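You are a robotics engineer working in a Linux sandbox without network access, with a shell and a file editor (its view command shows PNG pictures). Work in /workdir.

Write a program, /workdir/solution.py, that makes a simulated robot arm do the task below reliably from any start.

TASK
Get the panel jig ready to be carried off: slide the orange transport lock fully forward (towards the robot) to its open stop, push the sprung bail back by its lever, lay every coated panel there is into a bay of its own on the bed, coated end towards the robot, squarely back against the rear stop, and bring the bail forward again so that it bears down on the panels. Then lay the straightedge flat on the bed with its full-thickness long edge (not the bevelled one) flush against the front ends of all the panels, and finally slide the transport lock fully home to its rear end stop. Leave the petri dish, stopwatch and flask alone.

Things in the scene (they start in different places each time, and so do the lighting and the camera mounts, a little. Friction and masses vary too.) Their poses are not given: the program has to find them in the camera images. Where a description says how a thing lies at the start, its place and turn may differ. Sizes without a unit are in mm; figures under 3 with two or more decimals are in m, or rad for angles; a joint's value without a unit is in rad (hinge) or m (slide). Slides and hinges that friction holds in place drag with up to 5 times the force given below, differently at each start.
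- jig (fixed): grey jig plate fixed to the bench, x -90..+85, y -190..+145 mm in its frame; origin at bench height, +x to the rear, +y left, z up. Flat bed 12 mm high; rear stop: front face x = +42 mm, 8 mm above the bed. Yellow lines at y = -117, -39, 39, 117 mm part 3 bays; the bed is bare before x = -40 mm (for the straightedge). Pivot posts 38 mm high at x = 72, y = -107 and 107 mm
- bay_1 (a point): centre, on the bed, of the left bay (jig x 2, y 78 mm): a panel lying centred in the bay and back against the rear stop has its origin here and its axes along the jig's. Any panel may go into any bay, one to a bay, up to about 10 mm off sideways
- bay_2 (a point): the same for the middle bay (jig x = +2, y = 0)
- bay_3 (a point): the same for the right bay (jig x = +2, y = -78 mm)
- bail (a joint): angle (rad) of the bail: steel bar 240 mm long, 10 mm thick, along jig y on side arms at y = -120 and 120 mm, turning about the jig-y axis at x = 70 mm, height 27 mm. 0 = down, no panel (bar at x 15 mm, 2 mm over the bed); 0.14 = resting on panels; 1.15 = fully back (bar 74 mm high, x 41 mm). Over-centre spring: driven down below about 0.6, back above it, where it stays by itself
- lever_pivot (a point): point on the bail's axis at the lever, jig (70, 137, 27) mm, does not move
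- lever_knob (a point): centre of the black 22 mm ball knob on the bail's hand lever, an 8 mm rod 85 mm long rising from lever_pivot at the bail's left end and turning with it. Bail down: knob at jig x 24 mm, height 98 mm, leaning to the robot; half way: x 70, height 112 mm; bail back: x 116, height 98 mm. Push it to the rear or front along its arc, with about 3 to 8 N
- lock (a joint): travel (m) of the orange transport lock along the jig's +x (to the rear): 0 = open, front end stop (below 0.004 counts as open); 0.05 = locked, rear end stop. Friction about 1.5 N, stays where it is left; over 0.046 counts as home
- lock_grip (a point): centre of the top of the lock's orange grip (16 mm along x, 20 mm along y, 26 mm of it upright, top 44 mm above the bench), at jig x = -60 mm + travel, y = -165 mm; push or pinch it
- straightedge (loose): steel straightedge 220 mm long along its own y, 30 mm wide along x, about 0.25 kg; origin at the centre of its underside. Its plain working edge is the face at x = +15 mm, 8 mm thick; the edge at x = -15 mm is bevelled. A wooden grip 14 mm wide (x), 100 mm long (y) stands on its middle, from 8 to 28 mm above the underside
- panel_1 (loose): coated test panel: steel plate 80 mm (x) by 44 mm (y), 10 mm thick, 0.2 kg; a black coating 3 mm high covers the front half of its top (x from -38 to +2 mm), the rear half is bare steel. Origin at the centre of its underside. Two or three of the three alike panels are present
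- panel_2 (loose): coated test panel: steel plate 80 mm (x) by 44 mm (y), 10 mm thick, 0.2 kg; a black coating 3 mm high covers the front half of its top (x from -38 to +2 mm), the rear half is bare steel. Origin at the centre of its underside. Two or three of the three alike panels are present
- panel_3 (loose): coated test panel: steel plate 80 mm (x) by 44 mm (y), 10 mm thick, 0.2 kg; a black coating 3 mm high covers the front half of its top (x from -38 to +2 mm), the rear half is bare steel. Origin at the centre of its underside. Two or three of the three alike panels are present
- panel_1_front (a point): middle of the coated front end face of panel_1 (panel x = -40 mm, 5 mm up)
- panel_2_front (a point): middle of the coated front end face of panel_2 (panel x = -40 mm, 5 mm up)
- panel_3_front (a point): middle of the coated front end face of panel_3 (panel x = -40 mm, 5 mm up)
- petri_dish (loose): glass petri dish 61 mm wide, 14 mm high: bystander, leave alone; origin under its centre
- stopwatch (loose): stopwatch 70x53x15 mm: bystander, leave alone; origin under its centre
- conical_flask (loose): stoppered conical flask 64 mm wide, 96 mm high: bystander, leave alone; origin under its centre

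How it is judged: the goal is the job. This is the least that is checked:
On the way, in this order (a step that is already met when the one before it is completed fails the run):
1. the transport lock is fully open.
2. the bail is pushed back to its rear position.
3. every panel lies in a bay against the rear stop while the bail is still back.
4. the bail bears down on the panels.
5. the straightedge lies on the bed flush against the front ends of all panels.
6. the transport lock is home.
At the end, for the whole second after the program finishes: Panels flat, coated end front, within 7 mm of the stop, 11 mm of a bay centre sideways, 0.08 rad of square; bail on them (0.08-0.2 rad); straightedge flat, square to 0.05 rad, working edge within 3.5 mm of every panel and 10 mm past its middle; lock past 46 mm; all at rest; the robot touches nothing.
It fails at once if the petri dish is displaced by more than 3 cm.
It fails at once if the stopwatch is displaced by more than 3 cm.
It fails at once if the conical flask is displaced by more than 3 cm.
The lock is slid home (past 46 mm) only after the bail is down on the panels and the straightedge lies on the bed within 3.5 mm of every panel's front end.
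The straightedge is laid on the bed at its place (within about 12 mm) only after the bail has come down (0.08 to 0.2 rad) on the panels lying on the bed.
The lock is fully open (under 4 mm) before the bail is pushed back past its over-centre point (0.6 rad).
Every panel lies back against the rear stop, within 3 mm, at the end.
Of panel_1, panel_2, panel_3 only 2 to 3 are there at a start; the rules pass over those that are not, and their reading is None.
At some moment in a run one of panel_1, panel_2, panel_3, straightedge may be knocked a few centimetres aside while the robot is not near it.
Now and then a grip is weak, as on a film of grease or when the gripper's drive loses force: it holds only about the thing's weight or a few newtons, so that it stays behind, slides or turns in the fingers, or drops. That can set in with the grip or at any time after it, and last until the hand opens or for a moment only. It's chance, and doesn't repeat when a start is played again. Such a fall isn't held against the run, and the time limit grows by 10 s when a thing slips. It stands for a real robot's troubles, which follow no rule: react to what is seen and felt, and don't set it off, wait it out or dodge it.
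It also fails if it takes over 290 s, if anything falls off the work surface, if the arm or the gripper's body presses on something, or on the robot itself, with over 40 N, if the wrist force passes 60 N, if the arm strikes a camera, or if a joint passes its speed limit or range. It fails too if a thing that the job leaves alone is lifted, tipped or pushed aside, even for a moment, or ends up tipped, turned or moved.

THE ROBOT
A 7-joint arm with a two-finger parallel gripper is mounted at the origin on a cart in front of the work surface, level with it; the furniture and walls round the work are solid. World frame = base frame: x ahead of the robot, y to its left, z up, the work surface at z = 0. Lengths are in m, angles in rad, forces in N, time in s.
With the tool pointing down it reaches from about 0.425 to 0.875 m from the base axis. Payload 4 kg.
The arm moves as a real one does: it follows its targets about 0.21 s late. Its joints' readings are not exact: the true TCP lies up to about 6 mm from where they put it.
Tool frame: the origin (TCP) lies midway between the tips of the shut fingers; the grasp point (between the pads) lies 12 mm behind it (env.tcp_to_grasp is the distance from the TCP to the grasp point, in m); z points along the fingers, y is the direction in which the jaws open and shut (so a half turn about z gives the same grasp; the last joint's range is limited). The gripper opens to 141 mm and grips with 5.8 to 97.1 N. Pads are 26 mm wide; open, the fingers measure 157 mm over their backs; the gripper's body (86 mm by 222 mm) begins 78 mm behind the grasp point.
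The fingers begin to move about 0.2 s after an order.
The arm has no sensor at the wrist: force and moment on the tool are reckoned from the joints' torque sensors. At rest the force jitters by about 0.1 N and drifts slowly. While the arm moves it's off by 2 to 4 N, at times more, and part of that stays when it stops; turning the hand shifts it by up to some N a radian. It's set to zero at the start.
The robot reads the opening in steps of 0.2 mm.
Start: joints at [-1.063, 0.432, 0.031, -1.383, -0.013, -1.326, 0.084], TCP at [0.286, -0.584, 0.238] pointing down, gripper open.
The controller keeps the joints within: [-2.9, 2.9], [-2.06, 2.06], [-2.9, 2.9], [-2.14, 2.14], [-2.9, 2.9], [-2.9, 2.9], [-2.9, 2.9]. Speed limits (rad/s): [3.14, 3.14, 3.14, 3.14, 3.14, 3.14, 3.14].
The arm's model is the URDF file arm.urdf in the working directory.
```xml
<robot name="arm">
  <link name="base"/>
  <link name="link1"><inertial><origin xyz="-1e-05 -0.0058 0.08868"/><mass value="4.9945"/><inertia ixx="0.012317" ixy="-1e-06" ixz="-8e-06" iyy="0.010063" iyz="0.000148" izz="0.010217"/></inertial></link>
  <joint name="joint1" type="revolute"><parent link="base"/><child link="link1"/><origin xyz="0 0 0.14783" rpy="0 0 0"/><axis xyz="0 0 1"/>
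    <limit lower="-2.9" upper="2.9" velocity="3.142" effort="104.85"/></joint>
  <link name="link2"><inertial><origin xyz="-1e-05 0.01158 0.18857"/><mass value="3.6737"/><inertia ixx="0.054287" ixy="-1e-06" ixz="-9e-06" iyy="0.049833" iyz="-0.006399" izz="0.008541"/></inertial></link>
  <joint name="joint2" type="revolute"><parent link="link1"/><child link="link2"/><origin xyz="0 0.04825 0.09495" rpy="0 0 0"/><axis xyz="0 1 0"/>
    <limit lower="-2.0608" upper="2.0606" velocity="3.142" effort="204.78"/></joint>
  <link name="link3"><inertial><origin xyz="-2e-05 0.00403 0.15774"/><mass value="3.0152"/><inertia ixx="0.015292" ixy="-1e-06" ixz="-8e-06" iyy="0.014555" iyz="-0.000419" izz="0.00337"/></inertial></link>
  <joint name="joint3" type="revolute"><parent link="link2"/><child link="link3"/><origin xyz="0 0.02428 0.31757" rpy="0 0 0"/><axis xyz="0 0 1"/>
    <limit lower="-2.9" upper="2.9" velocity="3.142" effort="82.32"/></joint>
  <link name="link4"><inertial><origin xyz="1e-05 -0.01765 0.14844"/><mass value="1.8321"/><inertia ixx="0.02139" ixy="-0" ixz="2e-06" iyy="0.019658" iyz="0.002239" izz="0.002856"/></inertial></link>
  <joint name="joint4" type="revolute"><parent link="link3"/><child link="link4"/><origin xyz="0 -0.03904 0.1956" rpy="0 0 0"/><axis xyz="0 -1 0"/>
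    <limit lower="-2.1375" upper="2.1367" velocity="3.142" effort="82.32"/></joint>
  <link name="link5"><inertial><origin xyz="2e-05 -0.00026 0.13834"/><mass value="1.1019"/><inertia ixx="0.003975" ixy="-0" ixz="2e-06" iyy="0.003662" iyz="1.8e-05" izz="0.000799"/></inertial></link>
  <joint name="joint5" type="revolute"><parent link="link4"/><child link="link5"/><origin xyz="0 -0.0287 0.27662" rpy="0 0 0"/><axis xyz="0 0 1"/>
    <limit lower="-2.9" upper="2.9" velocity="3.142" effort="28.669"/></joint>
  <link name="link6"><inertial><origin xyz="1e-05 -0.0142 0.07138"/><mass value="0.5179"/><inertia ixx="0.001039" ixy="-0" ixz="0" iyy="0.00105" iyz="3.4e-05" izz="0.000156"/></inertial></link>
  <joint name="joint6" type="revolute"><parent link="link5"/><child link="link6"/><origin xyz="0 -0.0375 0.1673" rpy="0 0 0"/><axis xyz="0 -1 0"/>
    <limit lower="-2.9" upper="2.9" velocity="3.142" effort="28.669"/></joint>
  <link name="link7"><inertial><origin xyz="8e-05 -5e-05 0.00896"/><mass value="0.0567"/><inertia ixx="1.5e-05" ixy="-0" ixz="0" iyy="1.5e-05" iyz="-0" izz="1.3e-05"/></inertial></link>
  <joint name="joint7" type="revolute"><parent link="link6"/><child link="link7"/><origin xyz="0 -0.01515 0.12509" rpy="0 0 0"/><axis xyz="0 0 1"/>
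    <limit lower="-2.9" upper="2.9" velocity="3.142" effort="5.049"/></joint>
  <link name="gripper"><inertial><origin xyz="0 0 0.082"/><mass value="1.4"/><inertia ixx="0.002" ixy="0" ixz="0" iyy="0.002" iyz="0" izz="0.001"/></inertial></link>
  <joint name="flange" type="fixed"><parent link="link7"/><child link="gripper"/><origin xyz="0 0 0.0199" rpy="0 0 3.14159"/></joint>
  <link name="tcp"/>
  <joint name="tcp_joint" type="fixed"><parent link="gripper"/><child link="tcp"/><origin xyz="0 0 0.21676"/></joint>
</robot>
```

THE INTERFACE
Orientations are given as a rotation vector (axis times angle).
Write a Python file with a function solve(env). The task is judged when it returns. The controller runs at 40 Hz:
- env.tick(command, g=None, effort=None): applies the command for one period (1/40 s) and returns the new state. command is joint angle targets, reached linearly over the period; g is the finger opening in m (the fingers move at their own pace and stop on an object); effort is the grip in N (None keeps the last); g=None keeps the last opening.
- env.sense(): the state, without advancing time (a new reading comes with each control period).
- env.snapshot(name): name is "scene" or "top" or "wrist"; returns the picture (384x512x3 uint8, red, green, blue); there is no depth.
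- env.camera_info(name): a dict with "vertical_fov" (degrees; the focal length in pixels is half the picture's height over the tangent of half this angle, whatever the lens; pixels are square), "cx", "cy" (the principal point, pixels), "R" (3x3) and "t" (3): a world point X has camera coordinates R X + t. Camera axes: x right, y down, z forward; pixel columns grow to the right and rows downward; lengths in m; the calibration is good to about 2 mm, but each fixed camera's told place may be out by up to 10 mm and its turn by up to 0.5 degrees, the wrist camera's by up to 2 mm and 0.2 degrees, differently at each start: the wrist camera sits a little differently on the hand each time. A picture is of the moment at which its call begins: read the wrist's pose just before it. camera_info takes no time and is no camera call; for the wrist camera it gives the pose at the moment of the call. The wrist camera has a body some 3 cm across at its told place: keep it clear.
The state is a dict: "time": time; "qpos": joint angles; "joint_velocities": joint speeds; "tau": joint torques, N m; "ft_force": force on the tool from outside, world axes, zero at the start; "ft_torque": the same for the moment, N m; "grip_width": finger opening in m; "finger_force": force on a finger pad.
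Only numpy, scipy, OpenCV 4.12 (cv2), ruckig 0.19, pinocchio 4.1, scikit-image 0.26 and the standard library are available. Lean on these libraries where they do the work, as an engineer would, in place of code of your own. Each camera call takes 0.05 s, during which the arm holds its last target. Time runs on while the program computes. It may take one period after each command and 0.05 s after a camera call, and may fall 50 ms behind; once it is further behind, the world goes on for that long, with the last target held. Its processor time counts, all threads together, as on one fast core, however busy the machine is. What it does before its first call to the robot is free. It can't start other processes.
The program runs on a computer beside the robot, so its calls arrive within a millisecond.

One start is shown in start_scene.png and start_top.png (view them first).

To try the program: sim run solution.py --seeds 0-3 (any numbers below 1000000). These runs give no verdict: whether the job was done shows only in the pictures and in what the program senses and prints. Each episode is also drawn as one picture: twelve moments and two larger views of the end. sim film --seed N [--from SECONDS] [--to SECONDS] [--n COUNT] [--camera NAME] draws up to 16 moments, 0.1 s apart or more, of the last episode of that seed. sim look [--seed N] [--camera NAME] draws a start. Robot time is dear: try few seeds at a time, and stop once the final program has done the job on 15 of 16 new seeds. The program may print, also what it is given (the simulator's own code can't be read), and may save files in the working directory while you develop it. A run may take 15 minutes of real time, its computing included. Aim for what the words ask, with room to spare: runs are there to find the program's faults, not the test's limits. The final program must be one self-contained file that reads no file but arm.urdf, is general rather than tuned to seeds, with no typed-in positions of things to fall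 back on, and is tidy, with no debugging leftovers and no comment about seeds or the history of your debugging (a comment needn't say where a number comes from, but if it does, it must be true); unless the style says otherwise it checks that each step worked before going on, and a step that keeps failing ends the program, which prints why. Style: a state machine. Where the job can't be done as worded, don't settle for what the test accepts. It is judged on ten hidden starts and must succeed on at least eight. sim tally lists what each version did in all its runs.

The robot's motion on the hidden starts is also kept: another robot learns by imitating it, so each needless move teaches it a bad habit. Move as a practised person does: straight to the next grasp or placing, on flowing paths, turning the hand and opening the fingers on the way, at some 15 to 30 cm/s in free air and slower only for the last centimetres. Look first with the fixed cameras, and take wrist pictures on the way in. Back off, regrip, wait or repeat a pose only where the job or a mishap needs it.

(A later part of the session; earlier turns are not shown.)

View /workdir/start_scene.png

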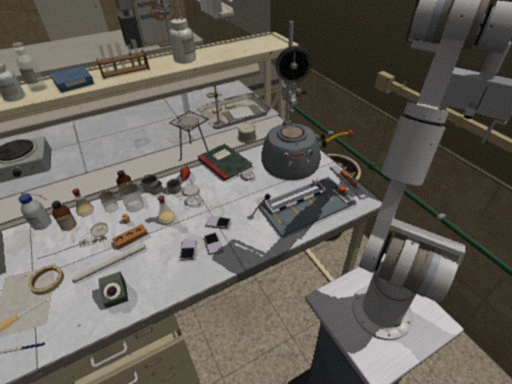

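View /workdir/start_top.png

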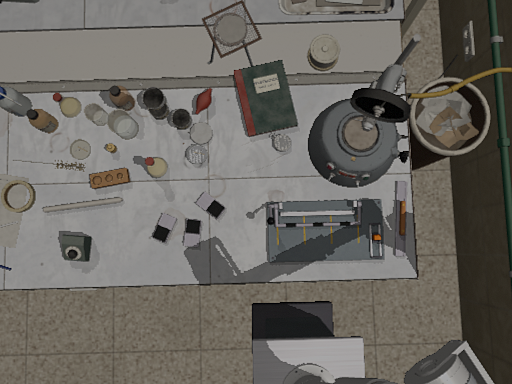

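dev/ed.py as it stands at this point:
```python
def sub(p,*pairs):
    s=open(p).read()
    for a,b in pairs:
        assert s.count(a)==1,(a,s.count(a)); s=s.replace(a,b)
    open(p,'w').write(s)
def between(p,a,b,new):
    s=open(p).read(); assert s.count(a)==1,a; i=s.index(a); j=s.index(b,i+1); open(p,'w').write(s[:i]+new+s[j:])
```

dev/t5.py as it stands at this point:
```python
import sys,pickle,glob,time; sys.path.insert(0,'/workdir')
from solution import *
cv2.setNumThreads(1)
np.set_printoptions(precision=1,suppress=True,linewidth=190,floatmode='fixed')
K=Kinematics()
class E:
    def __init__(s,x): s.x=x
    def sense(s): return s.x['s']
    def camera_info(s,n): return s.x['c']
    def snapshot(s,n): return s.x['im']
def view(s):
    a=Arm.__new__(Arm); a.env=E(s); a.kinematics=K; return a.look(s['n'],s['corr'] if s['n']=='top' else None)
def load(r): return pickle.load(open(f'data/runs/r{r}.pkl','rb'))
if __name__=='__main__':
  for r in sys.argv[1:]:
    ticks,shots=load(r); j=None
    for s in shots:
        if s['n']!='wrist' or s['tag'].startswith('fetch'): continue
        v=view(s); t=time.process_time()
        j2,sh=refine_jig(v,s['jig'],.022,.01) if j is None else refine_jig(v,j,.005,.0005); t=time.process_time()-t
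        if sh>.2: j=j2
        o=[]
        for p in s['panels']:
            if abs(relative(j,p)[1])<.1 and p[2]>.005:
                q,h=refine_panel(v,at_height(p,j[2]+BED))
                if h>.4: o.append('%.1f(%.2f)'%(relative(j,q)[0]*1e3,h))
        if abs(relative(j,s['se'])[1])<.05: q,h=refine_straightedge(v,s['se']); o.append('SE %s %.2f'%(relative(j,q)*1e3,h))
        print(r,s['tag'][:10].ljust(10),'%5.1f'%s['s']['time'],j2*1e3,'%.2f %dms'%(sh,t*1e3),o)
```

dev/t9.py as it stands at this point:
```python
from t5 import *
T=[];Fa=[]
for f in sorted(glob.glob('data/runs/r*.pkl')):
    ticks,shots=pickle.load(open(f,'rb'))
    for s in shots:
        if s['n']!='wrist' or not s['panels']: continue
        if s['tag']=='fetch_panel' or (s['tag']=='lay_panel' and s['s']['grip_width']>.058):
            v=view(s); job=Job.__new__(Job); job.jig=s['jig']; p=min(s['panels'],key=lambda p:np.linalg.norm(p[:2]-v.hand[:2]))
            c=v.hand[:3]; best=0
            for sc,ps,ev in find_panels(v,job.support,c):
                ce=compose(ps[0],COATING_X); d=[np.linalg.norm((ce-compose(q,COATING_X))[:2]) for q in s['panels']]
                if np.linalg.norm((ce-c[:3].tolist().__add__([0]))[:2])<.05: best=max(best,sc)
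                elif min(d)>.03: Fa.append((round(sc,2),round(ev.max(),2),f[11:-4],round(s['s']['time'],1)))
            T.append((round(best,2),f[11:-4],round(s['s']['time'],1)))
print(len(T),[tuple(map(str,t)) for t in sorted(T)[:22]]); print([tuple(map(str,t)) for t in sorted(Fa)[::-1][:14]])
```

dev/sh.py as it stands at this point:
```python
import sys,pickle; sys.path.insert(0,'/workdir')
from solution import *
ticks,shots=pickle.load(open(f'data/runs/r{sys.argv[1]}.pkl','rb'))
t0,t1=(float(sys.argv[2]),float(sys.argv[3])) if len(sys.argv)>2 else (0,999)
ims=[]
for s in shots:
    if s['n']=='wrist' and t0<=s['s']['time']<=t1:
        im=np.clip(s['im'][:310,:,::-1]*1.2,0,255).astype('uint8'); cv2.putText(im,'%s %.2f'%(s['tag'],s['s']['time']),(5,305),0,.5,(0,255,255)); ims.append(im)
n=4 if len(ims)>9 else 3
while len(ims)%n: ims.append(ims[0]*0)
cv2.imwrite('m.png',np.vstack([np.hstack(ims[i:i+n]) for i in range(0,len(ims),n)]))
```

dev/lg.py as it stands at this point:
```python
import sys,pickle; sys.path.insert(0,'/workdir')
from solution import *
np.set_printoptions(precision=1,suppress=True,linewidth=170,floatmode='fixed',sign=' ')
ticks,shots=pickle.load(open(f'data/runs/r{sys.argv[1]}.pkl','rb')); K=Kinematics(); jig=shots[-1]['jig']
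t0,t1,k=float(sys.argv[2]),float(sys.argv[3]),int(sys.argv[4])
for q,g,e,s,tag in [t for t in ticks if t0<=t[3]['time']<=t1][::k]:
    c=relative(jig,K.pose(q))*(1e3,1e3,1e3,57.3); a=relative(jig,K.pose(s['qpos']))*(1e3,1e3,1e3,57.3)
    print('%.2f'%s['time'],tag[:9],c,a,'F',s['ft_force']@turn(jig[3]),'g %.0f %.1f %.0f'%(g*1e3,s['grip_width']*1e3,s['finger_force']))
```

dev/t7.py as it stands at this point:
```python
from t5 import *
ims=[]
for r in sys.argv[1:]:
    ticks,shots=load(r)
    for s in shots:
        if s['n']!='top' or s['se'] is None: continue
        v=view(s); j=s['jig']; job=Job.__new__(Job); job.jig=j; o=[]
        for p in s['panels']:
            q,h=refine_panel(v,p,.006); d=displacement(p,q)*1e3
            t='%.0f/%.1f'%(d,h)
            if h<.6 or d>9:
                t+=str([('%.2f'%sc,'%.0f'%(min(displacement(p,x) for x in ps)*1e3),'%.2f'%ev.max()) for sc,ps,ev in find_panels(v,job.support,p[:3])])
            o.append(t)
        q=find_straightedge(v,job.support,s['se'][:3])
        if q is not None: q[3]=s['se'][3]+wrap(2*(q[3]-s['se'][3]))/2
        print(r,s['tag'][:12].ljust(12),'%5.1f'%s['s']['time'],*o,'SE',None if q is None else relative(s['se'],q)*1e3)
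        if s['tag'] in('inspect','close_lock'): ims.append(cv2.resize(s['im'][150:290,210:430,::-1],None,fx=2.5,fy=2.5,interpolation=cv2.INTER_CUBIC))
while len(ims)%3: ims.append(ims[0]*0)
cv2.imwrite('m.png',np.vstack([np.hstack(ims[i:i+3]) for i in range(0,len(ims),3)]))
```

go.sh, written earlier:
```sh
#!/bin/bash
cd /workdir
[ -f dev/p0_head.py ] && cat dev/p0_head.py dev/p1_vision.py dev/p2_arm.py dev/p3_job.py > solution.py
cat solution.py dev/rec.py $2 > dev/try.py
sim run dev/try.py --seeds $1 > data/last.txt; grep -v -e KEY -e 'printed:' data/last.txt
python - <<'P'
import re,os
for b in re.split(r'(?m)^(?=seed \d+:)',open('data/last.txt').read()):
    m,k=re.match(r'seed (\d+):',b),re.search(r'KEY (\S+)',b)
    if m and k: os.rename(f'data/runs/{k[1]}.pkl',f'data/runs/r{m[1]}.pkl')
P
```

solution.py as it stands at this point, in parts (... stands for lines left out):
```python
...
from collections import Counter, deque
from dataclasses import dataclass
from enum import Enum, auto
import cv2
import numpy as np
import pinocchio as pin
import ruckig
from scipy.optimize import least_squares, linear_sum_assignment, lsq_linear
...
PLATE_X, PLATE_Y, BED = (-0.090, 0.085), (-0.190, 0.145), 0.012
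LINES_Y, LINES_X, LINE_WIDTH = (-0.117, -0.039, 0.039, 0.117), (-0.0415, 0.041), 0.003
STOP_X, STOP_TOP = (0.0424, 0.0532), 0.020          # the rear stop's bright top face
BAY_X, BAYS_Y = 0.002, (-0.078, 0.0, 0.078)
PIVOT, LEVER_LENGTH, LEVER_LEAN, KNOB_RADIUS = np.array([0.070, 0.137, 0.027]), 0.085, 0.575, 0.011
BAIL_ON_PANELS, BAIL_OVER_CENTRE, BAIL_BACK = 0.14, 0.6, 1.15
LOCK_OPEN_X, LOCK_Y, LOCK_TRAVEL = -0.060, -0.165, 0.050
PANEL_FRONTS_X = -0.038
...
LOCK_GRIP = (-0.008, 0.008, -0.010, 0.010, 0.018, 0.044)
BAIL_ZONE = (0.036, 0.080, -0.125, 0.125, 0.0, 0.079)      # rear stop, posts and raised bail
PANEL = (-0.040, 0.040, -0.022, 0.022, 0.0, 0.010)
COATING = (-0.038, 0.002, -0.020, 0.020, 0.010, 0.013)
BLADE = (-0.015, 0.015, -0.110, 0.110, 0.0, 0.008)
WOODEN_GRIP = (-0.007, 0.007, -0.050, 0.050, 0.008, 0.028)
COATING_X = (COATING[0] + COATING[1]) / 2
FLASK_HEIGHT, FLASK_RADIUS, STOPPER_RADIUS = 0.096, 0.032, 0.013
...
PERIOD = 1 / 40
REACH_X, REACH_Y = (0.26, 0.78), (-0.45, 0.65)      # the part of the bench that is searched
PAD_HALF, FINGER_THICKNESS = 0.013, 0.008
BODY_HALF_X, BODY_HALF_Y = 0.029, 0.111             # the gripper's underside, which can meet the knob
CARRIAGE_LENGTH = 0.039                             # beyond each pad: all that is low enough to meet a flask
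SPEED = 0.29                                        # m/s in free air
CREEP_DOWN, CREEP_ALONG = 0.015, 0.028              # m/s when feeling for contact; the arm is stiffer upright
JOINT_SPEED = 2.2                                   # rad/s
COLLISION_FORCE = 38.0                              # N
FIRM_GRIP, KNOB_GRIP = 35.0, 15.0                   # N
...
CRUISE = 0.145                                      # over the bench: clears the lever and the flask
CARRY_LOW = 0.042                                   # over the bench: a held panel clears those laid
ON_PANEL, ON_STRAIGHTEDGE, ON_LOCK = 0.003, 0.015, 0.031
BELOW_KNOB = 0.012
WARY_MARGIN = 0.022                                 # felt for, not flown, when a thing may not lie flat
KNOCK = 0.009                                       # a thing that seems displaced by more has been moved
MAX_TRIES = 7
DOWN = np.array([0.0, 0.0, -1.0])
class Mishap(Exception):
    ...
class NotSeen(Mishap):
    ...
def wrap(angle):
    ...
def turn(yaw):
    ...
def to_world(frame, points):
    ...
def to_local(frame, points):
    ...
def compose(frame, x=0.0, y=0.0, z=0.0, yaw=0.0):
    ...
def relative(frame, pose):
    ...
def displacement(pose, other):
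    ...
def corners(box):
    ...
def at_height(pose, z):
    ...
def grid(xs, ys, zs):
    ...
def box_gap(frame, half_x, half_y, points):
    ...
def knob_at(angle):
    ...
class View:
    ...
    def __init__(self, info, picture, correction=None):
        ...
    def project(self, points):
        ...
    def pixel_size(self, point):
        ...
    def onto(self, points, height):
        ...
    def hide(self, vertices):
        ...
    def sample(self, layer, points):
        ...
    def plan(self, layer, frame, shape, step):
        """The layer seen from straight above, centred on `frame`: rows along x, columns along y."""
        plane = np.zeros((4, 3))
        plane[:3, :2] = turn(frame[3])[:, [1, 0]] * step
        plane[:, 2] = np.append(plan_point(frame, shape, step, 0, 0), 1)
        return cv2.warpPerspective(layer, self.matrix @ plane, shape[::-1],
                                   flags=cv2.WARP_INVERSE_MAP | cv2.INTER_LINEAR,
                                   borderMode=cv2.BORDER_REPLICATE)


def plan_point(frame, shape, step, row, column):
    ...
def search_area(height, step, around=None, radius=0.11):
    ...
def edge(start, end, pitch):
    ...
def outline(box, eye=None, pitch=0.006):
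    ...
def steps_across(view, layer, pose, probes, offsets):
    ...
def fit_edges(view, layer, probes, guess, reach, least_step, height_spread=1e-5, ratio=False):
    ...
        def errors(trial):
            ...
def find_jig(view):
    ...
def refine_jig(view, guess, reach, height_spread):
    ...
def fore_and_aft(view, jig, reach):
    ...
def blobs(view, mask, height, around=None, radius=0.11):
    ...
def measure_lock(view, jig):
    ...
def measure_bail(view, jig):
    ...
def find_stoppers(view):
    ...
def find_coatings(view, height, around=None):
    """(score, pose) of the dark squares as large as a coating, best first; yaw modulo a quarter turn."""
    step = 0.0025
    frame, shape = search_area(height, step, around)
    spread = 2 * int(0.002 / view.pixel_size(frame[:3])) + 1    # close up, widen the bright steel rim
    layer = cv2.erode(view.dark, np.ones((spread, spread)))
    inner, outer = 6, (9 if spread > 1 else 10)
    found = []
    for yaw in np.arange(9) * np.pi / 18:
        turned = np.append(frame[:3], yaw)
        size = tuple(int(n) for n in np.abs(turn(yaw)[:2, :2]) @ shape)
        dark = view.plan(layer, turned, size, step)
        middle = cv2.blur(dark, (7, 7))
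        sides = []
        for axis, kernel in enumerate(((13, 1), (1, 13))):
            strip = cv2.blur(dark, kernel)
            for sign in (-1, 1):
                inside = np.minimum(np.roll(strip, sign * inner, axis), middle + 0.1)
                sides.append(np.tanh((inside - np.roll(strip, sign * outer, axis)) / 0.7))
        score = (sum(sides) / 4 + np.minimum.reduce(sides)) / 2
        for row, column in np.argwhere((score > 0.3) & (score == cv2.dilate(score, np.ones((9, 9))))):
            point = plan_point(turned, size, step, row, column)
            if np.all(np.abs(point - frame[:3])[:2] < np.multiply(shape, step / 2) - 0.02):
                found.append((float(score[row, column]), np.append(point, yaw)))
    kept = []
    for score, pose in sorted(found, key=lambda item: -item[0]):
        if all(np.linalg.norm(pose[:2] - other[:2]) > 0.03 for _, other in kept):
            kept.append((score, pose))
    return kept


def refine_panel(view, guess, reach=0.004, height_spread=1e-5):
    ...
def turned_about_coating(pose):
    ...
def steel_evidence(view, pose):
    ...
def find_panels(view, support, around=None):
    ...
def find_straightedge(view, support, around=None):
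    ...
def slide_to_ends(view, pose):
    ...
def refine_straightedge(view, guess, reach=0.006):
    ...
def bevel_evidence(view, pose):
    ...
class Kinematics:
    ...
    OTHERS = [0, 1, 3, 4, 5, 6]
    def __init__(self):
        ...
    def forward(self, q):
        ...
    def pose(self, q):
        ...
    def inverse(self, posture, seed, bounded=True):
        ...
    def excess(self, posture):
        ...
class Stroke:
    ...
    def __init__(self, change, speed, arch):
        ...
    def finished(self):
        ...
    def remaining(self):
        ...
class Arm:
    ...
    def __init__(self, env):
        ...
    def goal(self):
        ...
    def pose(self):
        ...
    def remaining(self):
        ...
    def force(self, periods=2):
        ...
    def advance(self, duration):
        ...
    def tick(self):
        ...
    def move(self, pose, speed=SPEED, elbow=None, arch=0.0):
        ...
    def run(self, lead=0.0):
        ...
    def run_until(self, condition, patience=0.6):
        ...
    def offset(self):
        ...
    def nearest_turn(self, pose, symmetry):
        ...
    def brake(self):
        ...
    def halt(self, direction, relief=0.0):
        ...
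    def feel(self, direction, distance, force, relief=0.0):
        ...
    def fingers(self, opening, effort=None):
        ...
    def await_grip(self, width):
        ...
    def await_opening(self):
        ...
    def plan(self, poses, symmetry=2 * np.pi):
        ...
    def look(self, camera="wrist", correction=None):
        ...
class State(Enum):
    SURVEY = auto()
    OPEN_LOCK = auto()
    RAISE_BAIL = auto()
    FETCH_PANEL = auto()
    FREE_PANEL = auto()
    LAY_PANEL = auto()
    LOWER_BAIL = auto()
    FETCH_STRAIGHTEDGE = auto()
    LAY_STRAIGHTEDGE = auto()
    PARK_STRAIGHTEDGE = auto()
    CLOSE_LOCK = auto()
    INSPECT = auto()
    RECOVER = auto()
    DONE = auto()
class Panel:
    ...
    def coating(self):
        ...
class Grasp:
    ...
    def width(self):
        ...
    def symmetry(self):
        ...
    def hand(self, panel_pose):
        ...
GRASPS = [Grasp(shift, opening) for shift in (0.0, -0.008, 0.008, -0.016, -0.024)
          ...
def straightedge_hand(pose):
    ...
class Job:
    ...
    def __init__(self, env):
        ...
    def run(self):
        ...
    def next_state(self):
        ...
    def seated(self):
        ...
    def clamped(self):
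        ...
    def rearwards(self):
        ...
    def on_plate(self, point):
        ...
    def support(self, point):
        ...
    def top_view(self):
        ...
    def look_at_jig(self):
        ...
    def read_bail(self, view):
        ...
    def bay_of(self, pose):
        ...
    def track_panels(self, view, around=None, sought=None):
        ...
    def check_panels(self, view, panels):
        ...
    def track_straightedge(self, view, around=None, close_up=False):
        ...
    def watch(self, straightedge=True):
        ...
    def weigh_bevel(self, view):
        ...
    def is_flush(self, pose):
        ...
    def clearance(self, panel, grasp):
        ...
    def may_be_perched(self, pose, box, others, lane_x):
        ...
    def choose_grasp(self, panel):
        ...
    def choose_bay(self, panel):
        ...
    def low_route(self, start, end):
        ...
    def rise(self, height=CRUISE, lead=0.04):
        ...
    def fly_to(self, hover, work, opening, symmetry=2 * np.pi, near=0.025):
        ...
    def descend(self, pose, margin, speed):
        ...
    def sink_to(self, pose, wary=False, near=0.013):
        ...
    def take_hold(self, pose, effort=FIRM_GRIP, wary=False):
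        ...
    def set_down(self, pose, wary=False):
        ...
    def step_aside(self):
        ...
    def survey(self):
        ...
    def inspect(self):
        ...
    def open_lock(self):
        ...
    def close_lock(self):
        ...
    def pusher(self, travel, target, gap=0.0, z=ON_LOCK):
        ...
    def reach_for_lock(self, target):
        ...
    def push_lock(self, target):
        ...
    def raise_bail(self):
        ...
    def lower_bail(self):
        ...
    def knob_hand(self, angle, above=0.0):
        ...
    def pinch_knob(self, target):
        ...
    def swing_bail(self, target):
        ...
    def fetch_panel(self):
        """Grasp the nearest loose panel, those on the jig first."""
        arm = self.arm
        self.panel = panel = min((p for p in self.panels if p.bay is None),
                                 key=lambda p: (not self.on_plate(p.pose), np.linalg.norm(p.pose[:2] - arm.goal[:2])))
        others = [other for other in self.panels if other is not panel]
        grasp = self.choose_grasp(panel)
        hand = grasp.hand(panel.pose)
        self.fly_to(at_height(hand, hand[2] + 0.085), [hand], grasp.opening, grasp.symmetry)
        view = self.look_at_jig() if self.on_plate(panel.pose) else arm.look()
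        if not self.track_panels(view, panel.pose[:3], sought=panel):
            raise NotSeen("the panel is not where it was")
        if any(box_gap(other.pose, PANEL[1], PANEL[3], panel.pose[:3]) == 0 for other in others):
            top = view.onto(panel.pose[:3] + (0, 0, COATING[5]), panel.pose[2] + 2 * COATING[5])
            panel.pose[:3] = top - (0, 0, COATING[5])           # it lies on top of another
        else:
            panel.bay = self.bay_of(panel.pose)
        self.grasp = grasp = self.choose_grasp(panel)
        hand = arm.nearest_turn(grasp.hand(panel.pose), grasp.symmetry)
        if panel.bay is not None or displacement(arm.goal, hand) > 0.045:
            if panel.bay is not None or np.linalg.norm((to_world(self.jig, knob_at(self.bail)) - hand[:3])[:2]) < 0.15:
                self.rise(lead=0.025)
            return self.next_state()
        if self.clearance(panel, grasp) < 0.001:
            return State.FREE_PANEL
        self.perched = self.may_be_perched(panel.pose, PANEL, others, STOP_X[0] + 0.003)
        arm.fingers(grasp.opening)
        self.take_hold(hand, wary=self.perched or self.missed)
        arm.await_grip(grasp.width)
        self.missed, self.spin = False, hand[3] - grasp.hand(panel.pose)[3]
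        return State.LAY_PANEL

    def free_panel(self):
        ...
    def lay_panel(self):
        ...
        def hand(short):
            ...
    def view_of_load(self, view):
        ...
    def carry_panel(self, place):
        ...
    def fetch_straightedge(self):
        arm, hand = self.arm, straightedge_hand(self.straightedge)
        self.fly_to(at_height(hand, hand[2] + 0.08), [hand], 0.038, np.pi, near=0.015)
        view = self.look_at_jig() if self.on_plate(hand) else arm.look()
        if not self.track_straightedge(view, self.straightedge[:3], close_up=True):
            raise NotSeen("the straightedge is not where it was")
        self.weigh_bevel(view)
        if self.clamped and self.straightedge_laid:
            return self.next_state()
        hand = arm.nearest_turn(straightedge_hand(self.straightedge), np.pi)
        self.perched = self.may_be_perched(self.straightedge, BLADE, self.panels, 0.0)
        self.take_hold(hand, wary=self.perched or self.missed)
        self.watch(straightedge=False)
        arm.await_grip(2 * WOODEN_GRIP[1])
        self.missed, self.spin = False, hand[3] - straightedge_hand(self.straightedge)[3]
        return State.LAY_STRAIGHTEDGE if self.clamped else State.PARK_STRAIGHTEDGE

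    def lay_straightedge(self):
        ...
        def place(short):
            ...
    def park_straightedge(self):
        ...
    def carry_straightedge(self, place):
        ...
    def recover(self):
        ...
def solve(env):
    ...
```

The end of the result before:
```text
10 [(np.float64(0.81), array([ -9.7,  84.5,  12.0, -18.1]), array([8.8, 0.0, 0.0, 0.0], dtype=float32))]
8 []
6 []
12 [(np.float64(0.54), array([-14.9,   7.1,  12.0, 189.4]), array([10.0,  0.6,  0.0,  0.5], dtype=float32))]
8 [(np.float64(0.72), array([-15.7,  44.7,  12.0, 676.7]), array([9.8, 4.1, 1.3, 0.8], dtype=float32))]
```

```bash
cd /workdir; python - <<'E'
import sys; sys.path.insert(0,'dev')
from ed import *
P='solution.py'
sub(P,("        if not self.track_panels(view, panel.pose[:3], sought=panel):","        if not any(self.track_panels(view, around, sought=panel) for around in (panel.pose[:3], None)):"),
("        if not self.track_straightedge(view, self.straightedge[:3], close_up=True):","        if not self.track_straightedge(view, self.straightedge[:3], close_up=True):"))
sub(P,("    spread = 2 * int(0.002 / view.pixel_size(frame[:3])) + 1 ","    spread = 2 * int(0.002 * view.focal / (view.eye[2] - height)) + 1 "),
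("        plane = np.zeros((4, 3))","        plane = np.zeros((4, 3))"))
E
cat > dev/t10.py <<'E'
from t5 import *
for r,t in (('10',26.52),('8',26.55),('6',32.58),('12',27.7),('8',29.73)):
    ticks,shots=load(r); s=min((s for s in shots if s['n']=='wrist'),key=lambda s:abs(s['s']['time']-t)); v=view(s); job=Job.__new__(Job); job.jig=s['jig']
    p=min(s['panels'],key=lambda p:np.linalg.norm(p[:2]-v.hand[:2]))
    for a in (p[:3],None): print(r,[(round(sc,2),relative(job.jig,ps[ev.argmax()])*1e3,ev*10) for sc,ps,ev in find_panels(v,job.support,a)])
E
python dev/t10.py; python dev/t9.py
cat >> dev/inj.py <<'E'
_cl=Job.clearance
def _cl2(self,panel,grasp):
    if 'free' not in _done and sum(p.bay is not None for p in self.panels)==1 and self.on_plate(panel.pose): return 0.0
    return _cl(self,panel,grasp)
Job.clearance=_cl2
_fp=Job.free_panel
def _fp2(self): _done.add('free'); return _fp(self)
Job.free_panel=_fp2
E
dev/go.sh 6,8,12 dev/inj.py
```

```text
10 [(np.float64(0.77), array([ -9.7,  84.6,  12.0, -18.7]), array([8.7, 0.0, 0.0, 0.0], dtype=float32))]
10 [(np.float64(0.78), array([ -9.7,  84.6,  12.0, -18.0]), array([8.7, 0.0, 0.0, 0.0], dtype=float32))]
8 [(np.float64(0.69), array([-17.5,  50.7,  12.0, 702.2]), array([6.6, 0.2, 0.0, 0.9], dtype=float32))]
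8 [(np.float64(0.66), array([-17.3,  50.4,  12.0, 703.7]), array([6.5, 0.2, 0.0, 0.9], dtype=float32))]
6 [(np.float64(0.69), array([-12.3,  56.0,  12.0, 877.8]), array([4.8, 1.0, 0.1, 1.4], dtype=float32))]
6 [(np.float64(0.69), array([-12.3,  56.0,  12.0, 877.9]), array([4.8, 0.9, 0.1, 1.4], dtype=float32))]
12 [(np.float64(0.54), array([-14.9,   7.1,  12.0, 189.6]), array([10.0,  0.6,  0.0,  0.5], dtype=float32))]
12 [(np.float64(0.54), array([-14.9,   7.1,  12.0, 189.7]), array([10.0,  0.6,  0.0,  0.5], dtype=float32))]
8 [(np.float64(0.72), array([-15.7,  44.7,  12.0, 676.2]), array([9.8, 4.1, 1.3, 0.8], dtype=float32))]
8 [(np.float64(0.72), array([-15.7,  44.7,  12.0, 676.1]), array([9.8, 4.1, 1.2, 0.8], dtype=float32))]
112 [('0', '10', '13.2'), ('0', '11', '17.4'), ('0', '12', '16.1'), ('0', '12', '27.7'), ('0', '6', '18.0'), ('0', '6', '32.6'), ('0', '6', '35.6'), ('0', '6', '38.4'), ('0', '6', '41.2'), ('0', '6', '44.0'), ('0', '8', '14.5'), ('0', '8', '26.6'), ('0.59', '8', '15.5'), ('0.6', '10', '15.0'), ('0.61', '8', '21.6'), ('0.63', '2', '70.2'), ('0.64', '8', '37.6'), ('0.64', '8', '75.8'), ('0.65', '8', '37.8'), ('0.65', '8', '45.4'), ('0.65', '8', '53.0'), ('0.65', '8', '60.6')]
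[('0.68', '0.97', '12', '16.1'), ('0.54', '1.0', '12', '27.7'), ('0.25', '0.71', '8', '20.0'), ('0.25', '0.68', '12', '17.1')]
seed 6: ran (93.42 s, 0.62 s of it while the program computed)
  peaks (forces smoothed over 0.04 s; joint_speed as a share of its limit): {'wrist_N': 28.05, 'joint_speed': 0.72}
    13.5 s, LAY_PANEL: the load slipped out of the fingers.
    19.8 s, LAY_PANEL: the load slipped out of the fingers.
    38.0 s, LAY_PANEL: the load slipped out of the fingers.
    44.7 s, FETCH_PANEL: the panel is not where it was.
    74.9 s, LAY_STRAIGHTEDGE: the load slipped out of the fingers.
    sur@0 opeloc@0 [-37.7 -164.3 30.9] raibai@5 fetpan@9 laypan@12 DROP rec@14 fetpan@15 fetpan@16 [NOTOUCH-16.9 122.2 15.2] laypan@19 rec@20 fetpan@21 [NOTOUCH-18.1 120.8 15.2] laypan@24 [-32.0 -78.0 15.4] fetpan@28 laypan@29 [-3.1 -77.5 15.2] [NOTOUCH12.4 -78.1 15.8] fetpan@33 laypan@36 DROP rec@38 fetpan@39 fetpan@39 frepan@40 [11.0 54.8 20.5] fetpan@45 rec@45 fetpan@47 [NOTOUCH-47.1 41.9 15.2] laypan@51 [-32.0 0.0 14.8] fetpan@55 laypan@56 [-3.1 -1.7 15.4] [8.1 0.1 15.5] fetpan@59 laypan@62 [-2.6 78.1 15.8] [1.7 78.6 15.8] lowbai@67 fetstr@70 bev-0.20 laystr@73 DROP rec@75 fetstr@76 bev-0.01 [NOTOUCH-68.4 -52.6 27.3] laystr@80 [-65.8 -1.0 26.8] fetstr@83 bev0.23 laystr@85 [-58.1 -0.3 27.4] [-52.5 -1.2 27.6] cloloc@87 [-29.1 -164.9 30.2] ins@92
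    end 91.8 jig [ 0.469   0.0522 -0.      0.0659] bail 0.14 elbow -0.60
    panels [[1.5, 78.2, 12.0, 1.0], [1.4, -0.2, 12.0, 2.0], [1.6, -78.3, 12.0, -5.6]] edge [-52.8  -0.6  12.   11.3]
seed 8: ran (94.14 s, 1.04 s of it while the program computed)
  peaks (forces smoothed over 0.04 s; joint_speed as a share of its limit): {'wrist_N': 26.91, 'joint_speed': 0.72}
    13.0 s, LAY_PANEL: the load slipped out of the fingers.
    26.0 s, LAY_PANEL: the load slipped out of the fingers.
    27.0 s, FETCH_PANEL: the panel is not where it was.
    35.2 s, FETCH_PANEL: the panel is not where it was.
    53.8 s, LAY_PANEL: the load slipped out of the fingers.
    56.4 s, LAY_PANEL: the load slipped out of the fingers.
    71.3 s, LAY_STRAIGHTEDGE: the load slipped out of the fingers.
    75.9 s, FETCH_STRAIGHTEDGE: the fingers did not close on the thing.
    sur@0 opeloc@0 [-37.5 -163.6 30.1] raibai@5 fetpan@9 laypan@11 DROP rec@13 fetpan@14 fetpan@15 laypan@17 [-3.3 -77.8 15.4] [3.3 -78.3 15.5] fetpan@21 laypan@24 DROP rec@26 fetpan@27 rec@27 fetpan@29 frepan@31 [4.4 55.5 21.8] fetpan@35 rec@35 fetpan@38 [NOTOUCH-50.9 39.4 15.1] laypan@42 [-32.0 0.0 14.3] fetpan@46 laypan@47 [-2.9 -0.9 15.9] [1.5 -1.0 16.0] fetpan@50 laypan@53 rec@54 fetpan@55 laypan@56 rec@56 fetpan@57 laypan@59 [-2.5 78.3 15.9] [1.5 78.5 16.0] lowbai@63 fetstr@66 bev0.15 laystr@69 DROP rec@71 fetstr@72 bev0.08 [NOTOUCH-63.3 -56.2 27.2] rec@76 fetstr@77 bev0.10 [NOTOUCH-66.9 -55.2 27.1] laystr@80 [-66.4 -0.6 26.7] fetstr@84 bev0.16 laystr@85 [-58.5 -0.2 27.9] [-53.4 -0.1 28.1] cloloc@88 [-29.1 -165.3 30.3] ins@92
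    end 92.5 jig [ 0.4616  0.003  -0.0018  0.0579] bail 0.14 elbow -0.75
    panels [[1.1, -79.1, 12.0, -3.3], [1.5, -0.2, 12.0, -5.4], [1.8, 78.6, 12.0, 2.3]] edge [-52.8   0.1  12.   -7.1]
seed 12: ran (101.82 s, 0.84 s of it while the program computed)
  peaks (forces smoothed over 0.04 s; joint_speed as a share of its limit): {'wrist_N': 24.55, 'joint_speed': 0.71}
    14.5 s, LAY_PANEL: the load slipped out of the fingers.
    27.3 s, LAY_PANEL: the load slipped out of the fingers.
    32.9 s, FETCH_PANEL: the panel is not where it was.
    63.1 s, LAY_STRAIGHTEDGE: the load slipped out of the fingers.
    64.3 s, FETCH_STRAIGHTEDGE: the straightedge is not where it was.
    sur@0 opeloc@0 [-38.8 -164.1 31.5] raibai@5 fetpan@9 laypan@13 DROP rec@14 fetpan@16 fetpan@16 laypan@19 [-3.4 -77.9 15.5] [1.8 -78.2 15.5] fetpan@22 laypan@25 DROP rec@27 fetpan@28 frepan@28 [7.7 9.3 20.7] fetpan@33 rec@33 fetpan@35 [NOTOUCH-50.8 2.8 15.2] laypan@39 [-32.0 0.4 14.5] fetpan@43 laypan@44 [-3.2 -0.2 15.5] [8.5 0.3 15.6] fetpan@47 laypan@50 [-2.7 78.6 15.8] [1.5 79.2 15.8] lowbai@55 fetstr@58 bev0.27 laystr@61 DROP rec@63 fetstr@64 rec@64 fetstr@66 bev0.29 [NOTOUCH-53.7 -103.4 27.2] laystr@70 [-66.9 0.0 27.0] fetstr@74 bev0.26 parstr@76 [-37.1 -318.5 15.4] raibai@79 fetpan@84 lowbai@85 fetstr@88 bev0.26 laystr@92 [-58.9 -0.0 27.7] [-52.6 -0.6 27.8] cloloc@96 [-30.0 -165.3 30.8] ins@100
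    end 100.2 jig [ 0.4895  0.047  -0.0003  0.0426] bail 0.14 elbow -0.45
    panels [[1.8, -78.0, 12.0, 4.7], [1.5, 0.8, 12.0, 1.6], [1.9, 79.4, 12.0, -4.3]] edge [-53.   -0.1  12.   10.2]
seed 6 drawn, picture: /workdir/pics/film_100_6.png
seed 8 drawn, picture: /workdir/pics/film_100_8.png
seed 12 drawn, picture: /workdir/pics/film_100_12.png
3 run
```

```bash
cd /workdir; python dev/sh.py 12 27 47.5; cp m.png m1.png; python dev/lg.py 12 44.3 46.4 4; python dev/t7.py 12 | cut -c1-190 | tail -12; python dev/sh.py 12 62 85;  python -c "
import cv2,numpy as np
a=[cv2.imread(f) for f in ('m1.png','m.png')]
cv2.imwrite('m.png',np.vstack([np.pad(x,((0,0),(0,2048-x.shape[1]),(0,0))) for x in a]))"
```

View /workdir/m.png

```text
44.30 lay_panel [-30.8  -0.4  17.3  -0.1] [-30.2  -1.6  15.7  -0.3] F [ 0.3 -2.7  4.6] g 0 43.4 35
44.40 lay_panel [-30.8  -0.4  25.9  -0.1] [-30.2  -1.2  15.7  -0.2] F [ 0.4 -2.7  4.5] g 0 43.4 35
44.50 lay_panel [-28.5  -0.4  36.2  -0.1] [-32.9  -0.4  17.4  -0.2] F [ 0.2 -0.3 -2.7] g 0 43.4 35
44.60 lay_panel [-20.6  -0.6  41.5   0.0] [-35.5  -0.2  24.3  -0.1] F [-1.8 -1.0 -2.1] g 0 43.4 35
44.75 lay_panel [-12.4  -0.9  41.8   0.1] [-25.1   1.5  35.6   0.2] F [ 0.6 -0.6 -1.6] g 0 43.4 35
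44.85 lay_panel [-9.4 -1.0 38.1  0.2] [-18.2   3.0  40.2   0.4] F [ 0.6 -1.0 -2.1] g 0 43.4 35
44.95 lay_panel [-9.4 -0.9 29.1  0.2] [-12.2   1.6  41.2   0.4] F [ 1.5 -0.6 -2.1] g 0 43.4 35
45.05 lay_panel [-9.4 -1.0 20.9  0.2] [-11.1  -0.2  36.4   0.3] F [ 0.7 -0.5 -2.5] g 0 43.4 35
45.15 lay_panel [-9.4 -0.9 17.8  0.2] [-10.0  -1.4  29.4   0.1] F [ 0.2 -0.5 -2.2] g 0 43.4 35
45.25 lay_panel [-9.4 -0.9 16.3  0.2] [-7.7 -2.6 24.0 -0.0] F [ 0.2 -1.7 -1.9] g 0 43.4 35
45.35 lay_panel [-9.4 -0.9 14.8  0.2] [-7.3 -1.8 20.1  0.0] F [-0.6 -0.7 -1.9] g 0 43.4 35
45.45 lay_panel [-9.4 -0.9 13.3  0.2] [-8.2 -1.3 17.4  0.1] F [-0.1 -1.0 -1.7] g 0 43.4 35
45.55 lay_panel [-9.4 -0.9 11.8  0.2] [-8.5 -1.2 15.7  0.1] F [-0.3 -1.1  5.4] g 0 43.4 35
45.65 lay_panel [-8.3 -0.9 16.6  0.2] [-8.6 -1.2 15.6  0.1] F [-0.5 -1.2 14.2] g 0 43.4 35
45.75 lay_panel [-5.5 -0.9 16.6  0.2] [-8.6 -1.2 15.6  0.1] F [-0.6 -1.4 12.5] g 0 43.4 35
45.85 lay_panel [-2.7 -0.9 16.6  0.2] [-8.5 -1.2 15.7  0.1] F [-0.5 -1.3  3.1] g 0 43.4 35
45.95 lay_panel [ 0.1 -0.9 16.6  0.2] [-8.0 -1.2 15.7  0.1] F [-2.3 -1.4  3.0] g 0 43.4 35
46.05 lay_panel [ 2.9 -0.9 16.6  0.2] [-4.6 -0.9 15.7  0.2] F [-0.8 -1.3 -1.2] g 0 43.4 35
46.15 lay_panel [ 5.7 -0.9 16.6  0.2] [-1.3 -0.7 15.8  0.2] F [-0.5 -1.6 -2.2] g 0 43.4 35
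46.25 lay_panel [ 8.2 -0.9 16.6  0.2] [ 2.0 -0.6 16.0  0.2] F [-0.5 -1.6 -1.9] g 0 43.4 35
46.35 lay_panel [ 8.6 -0.9 16.6  0.2] [ 3.1 -0.6 15.7  0.3] F [-4.6 -1.4  0.0] g 0 43.4 35
12 lower_bail    57.4 3/1.0 2/1.0 2/1.0 SE [-0.0 -3.3 -0.0  6.6]
12 fetch_straig  61.1 3/1.0 3/1.0 2/1.0 SE None
12 recover       66.0 3/1.0 3/1.0 2/1.0 SE [ -5.7 -80.1  -0.0 323.9]
12 fetch_straig  69.8 0/0.0[('0.79', '79', '0.81')] 1/0.9 2/1.0 SE None
12 fetch_straig  75.5 2/0.6 0/0.0[('0.60', '77', '0.65'), ('0.54', '76', '0.45')] 3/0.3[('0.59', '25', '0.44'), ('0.24', '80', '0.42')] SE None
12 raise_bail    83.3 2/1.0 2/1.0 26/1.0[('0.97', '27', '0.99')] SE [ 3.3 -3.7 -0.0 -1.9]
12 lower_bail    86.9 2/1.0 2/1.0 2/1.0 SE [ 3.3 -3.7 -0.0 -2.1]
12 lower_bail    87.8 3/0.9 2/1.0 2/1.0 SE [ 3.3 -3.7 -0.0 -2.8]
12 fetch_straig  91.5 3/0.9 3/1.0 2/1.0 SE None
12 close_lock    97.8 2/1.0 3/1.0 2/1.0 SE [ -0.6  -2.5   0.0 -17.8]
12 inspect      100.2 0/0.0[('0.93', '80', '1.00'), ('0.27', '68', '0.62')] 3/1.0 2/1.0 SE [ -0.6   0.1   0.0 -16.5]
12 end          100.3 0/0.0[('0.96', '80', '1.00'), ('0.27', '68', '0.65')] 3/1.0 2/1.0 SE [ -0.6  -0.1   0.0 -15.8]
```

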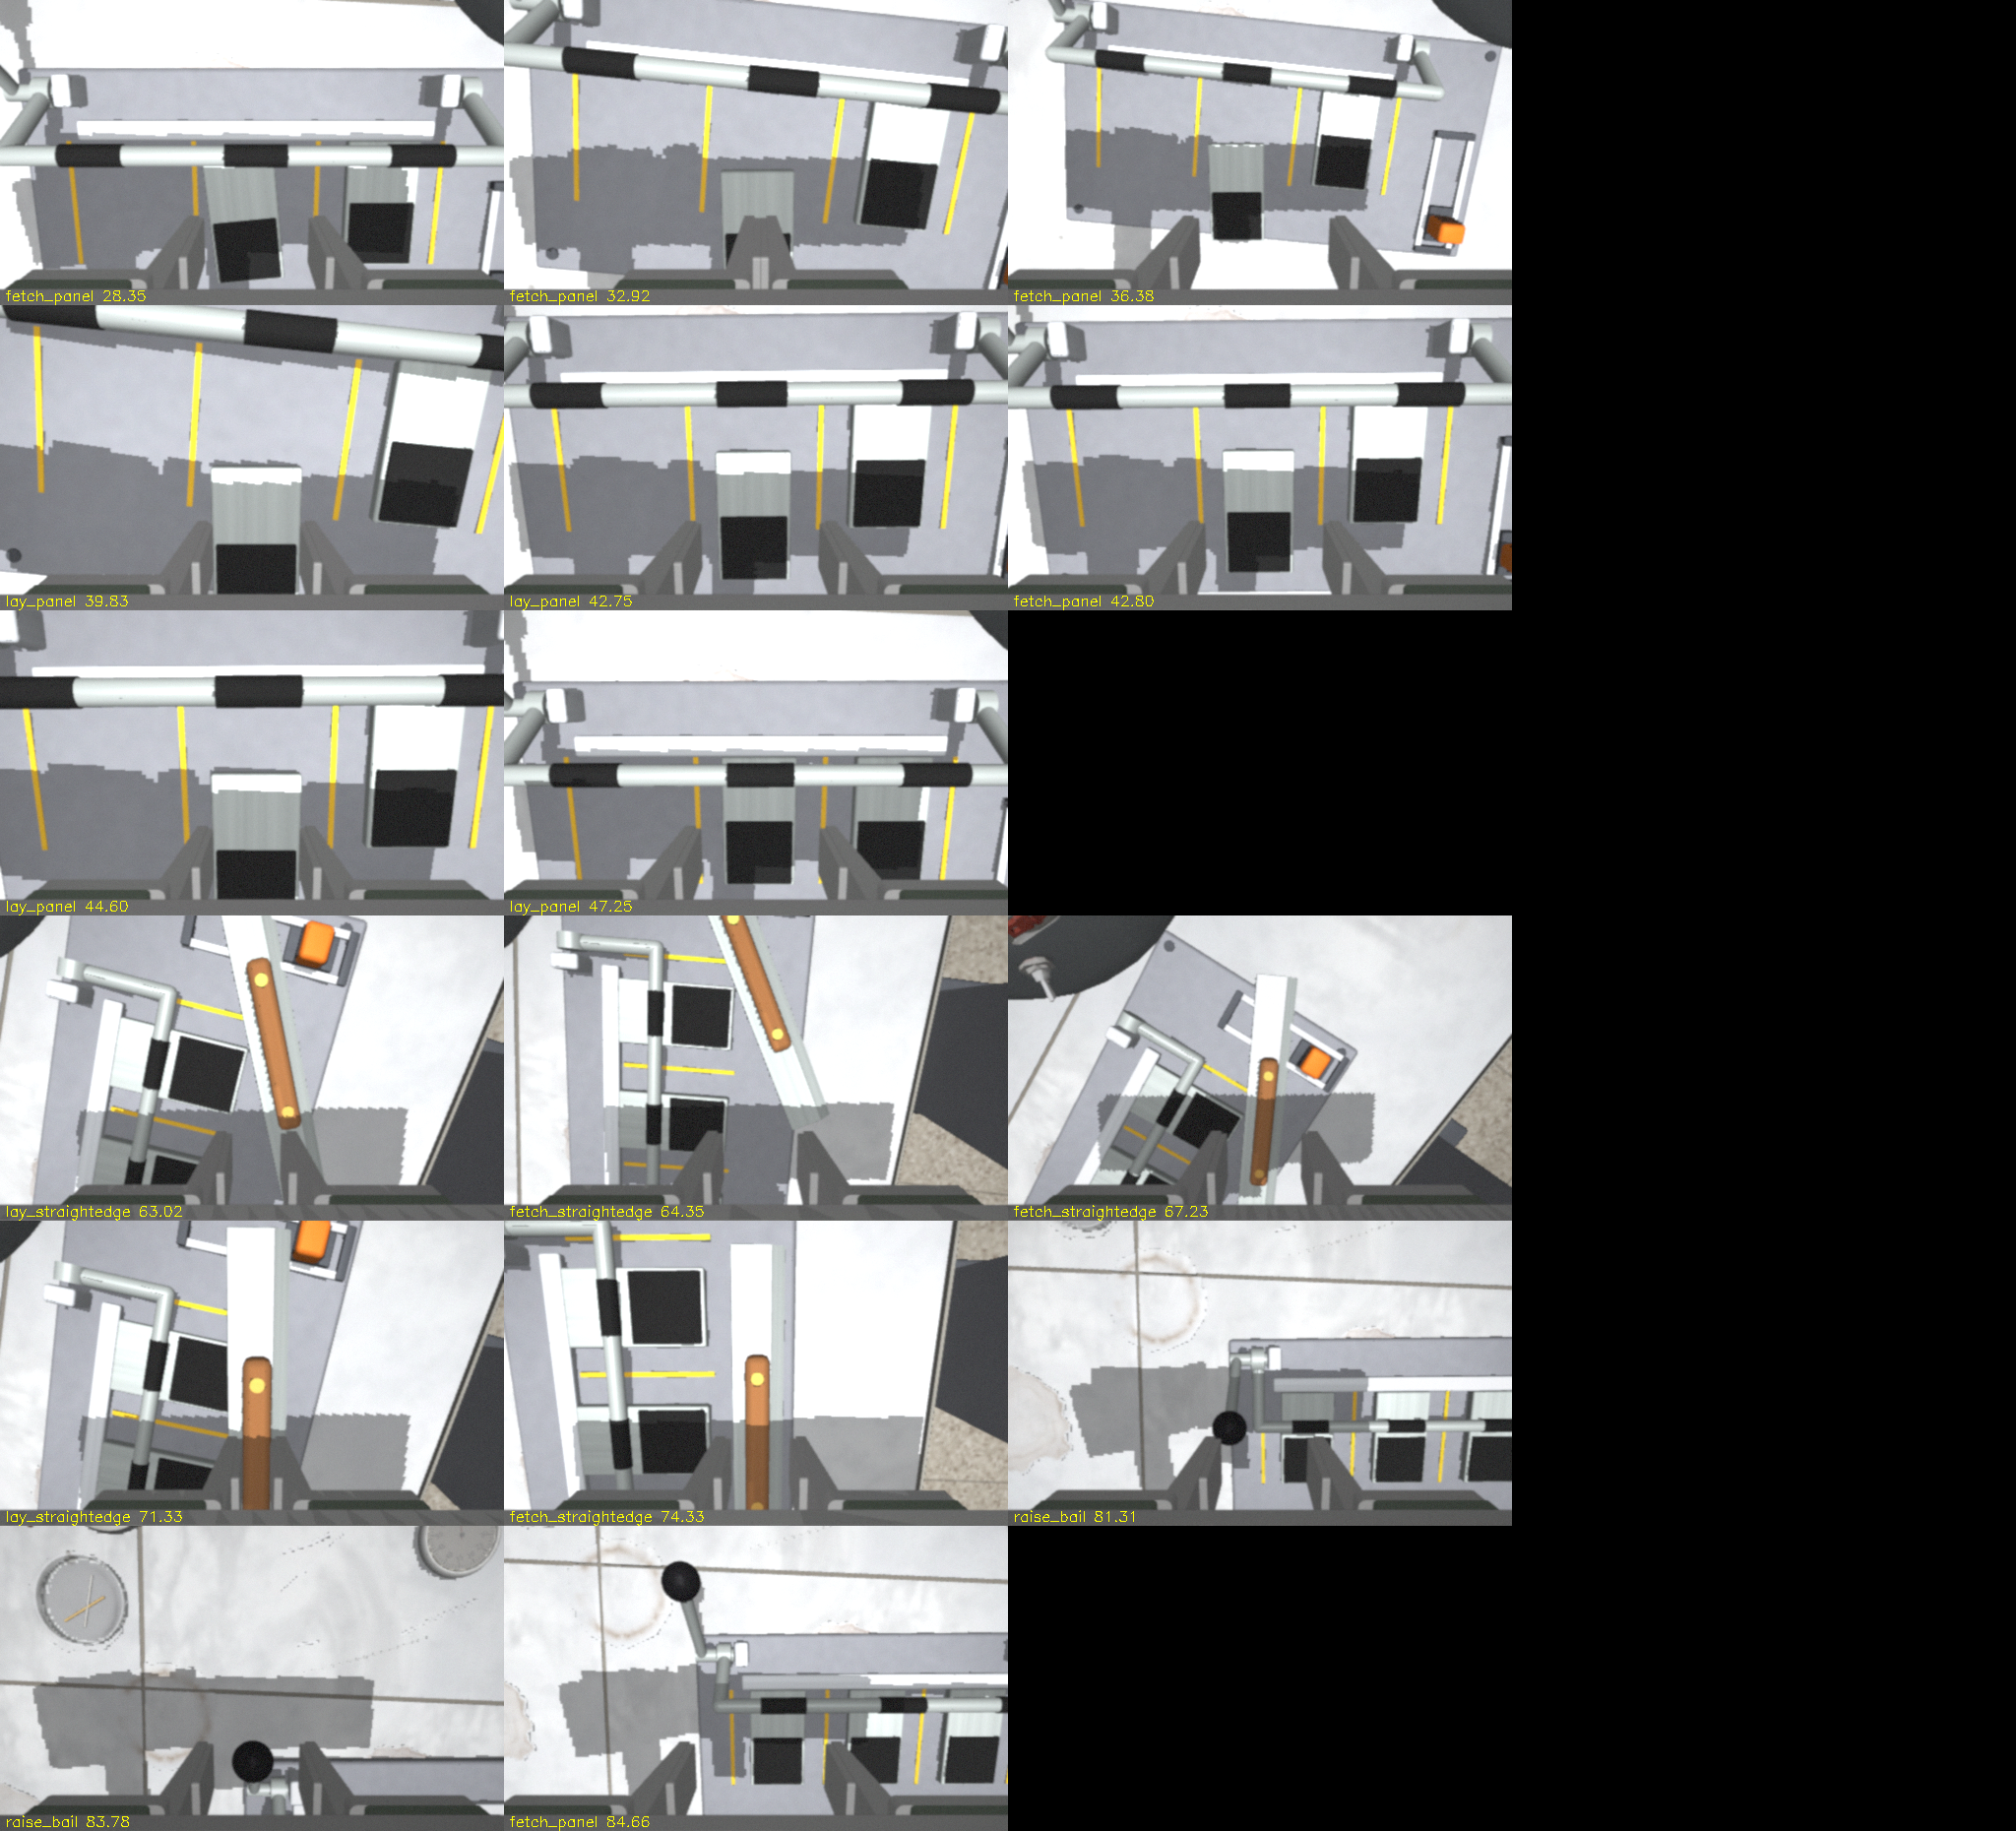

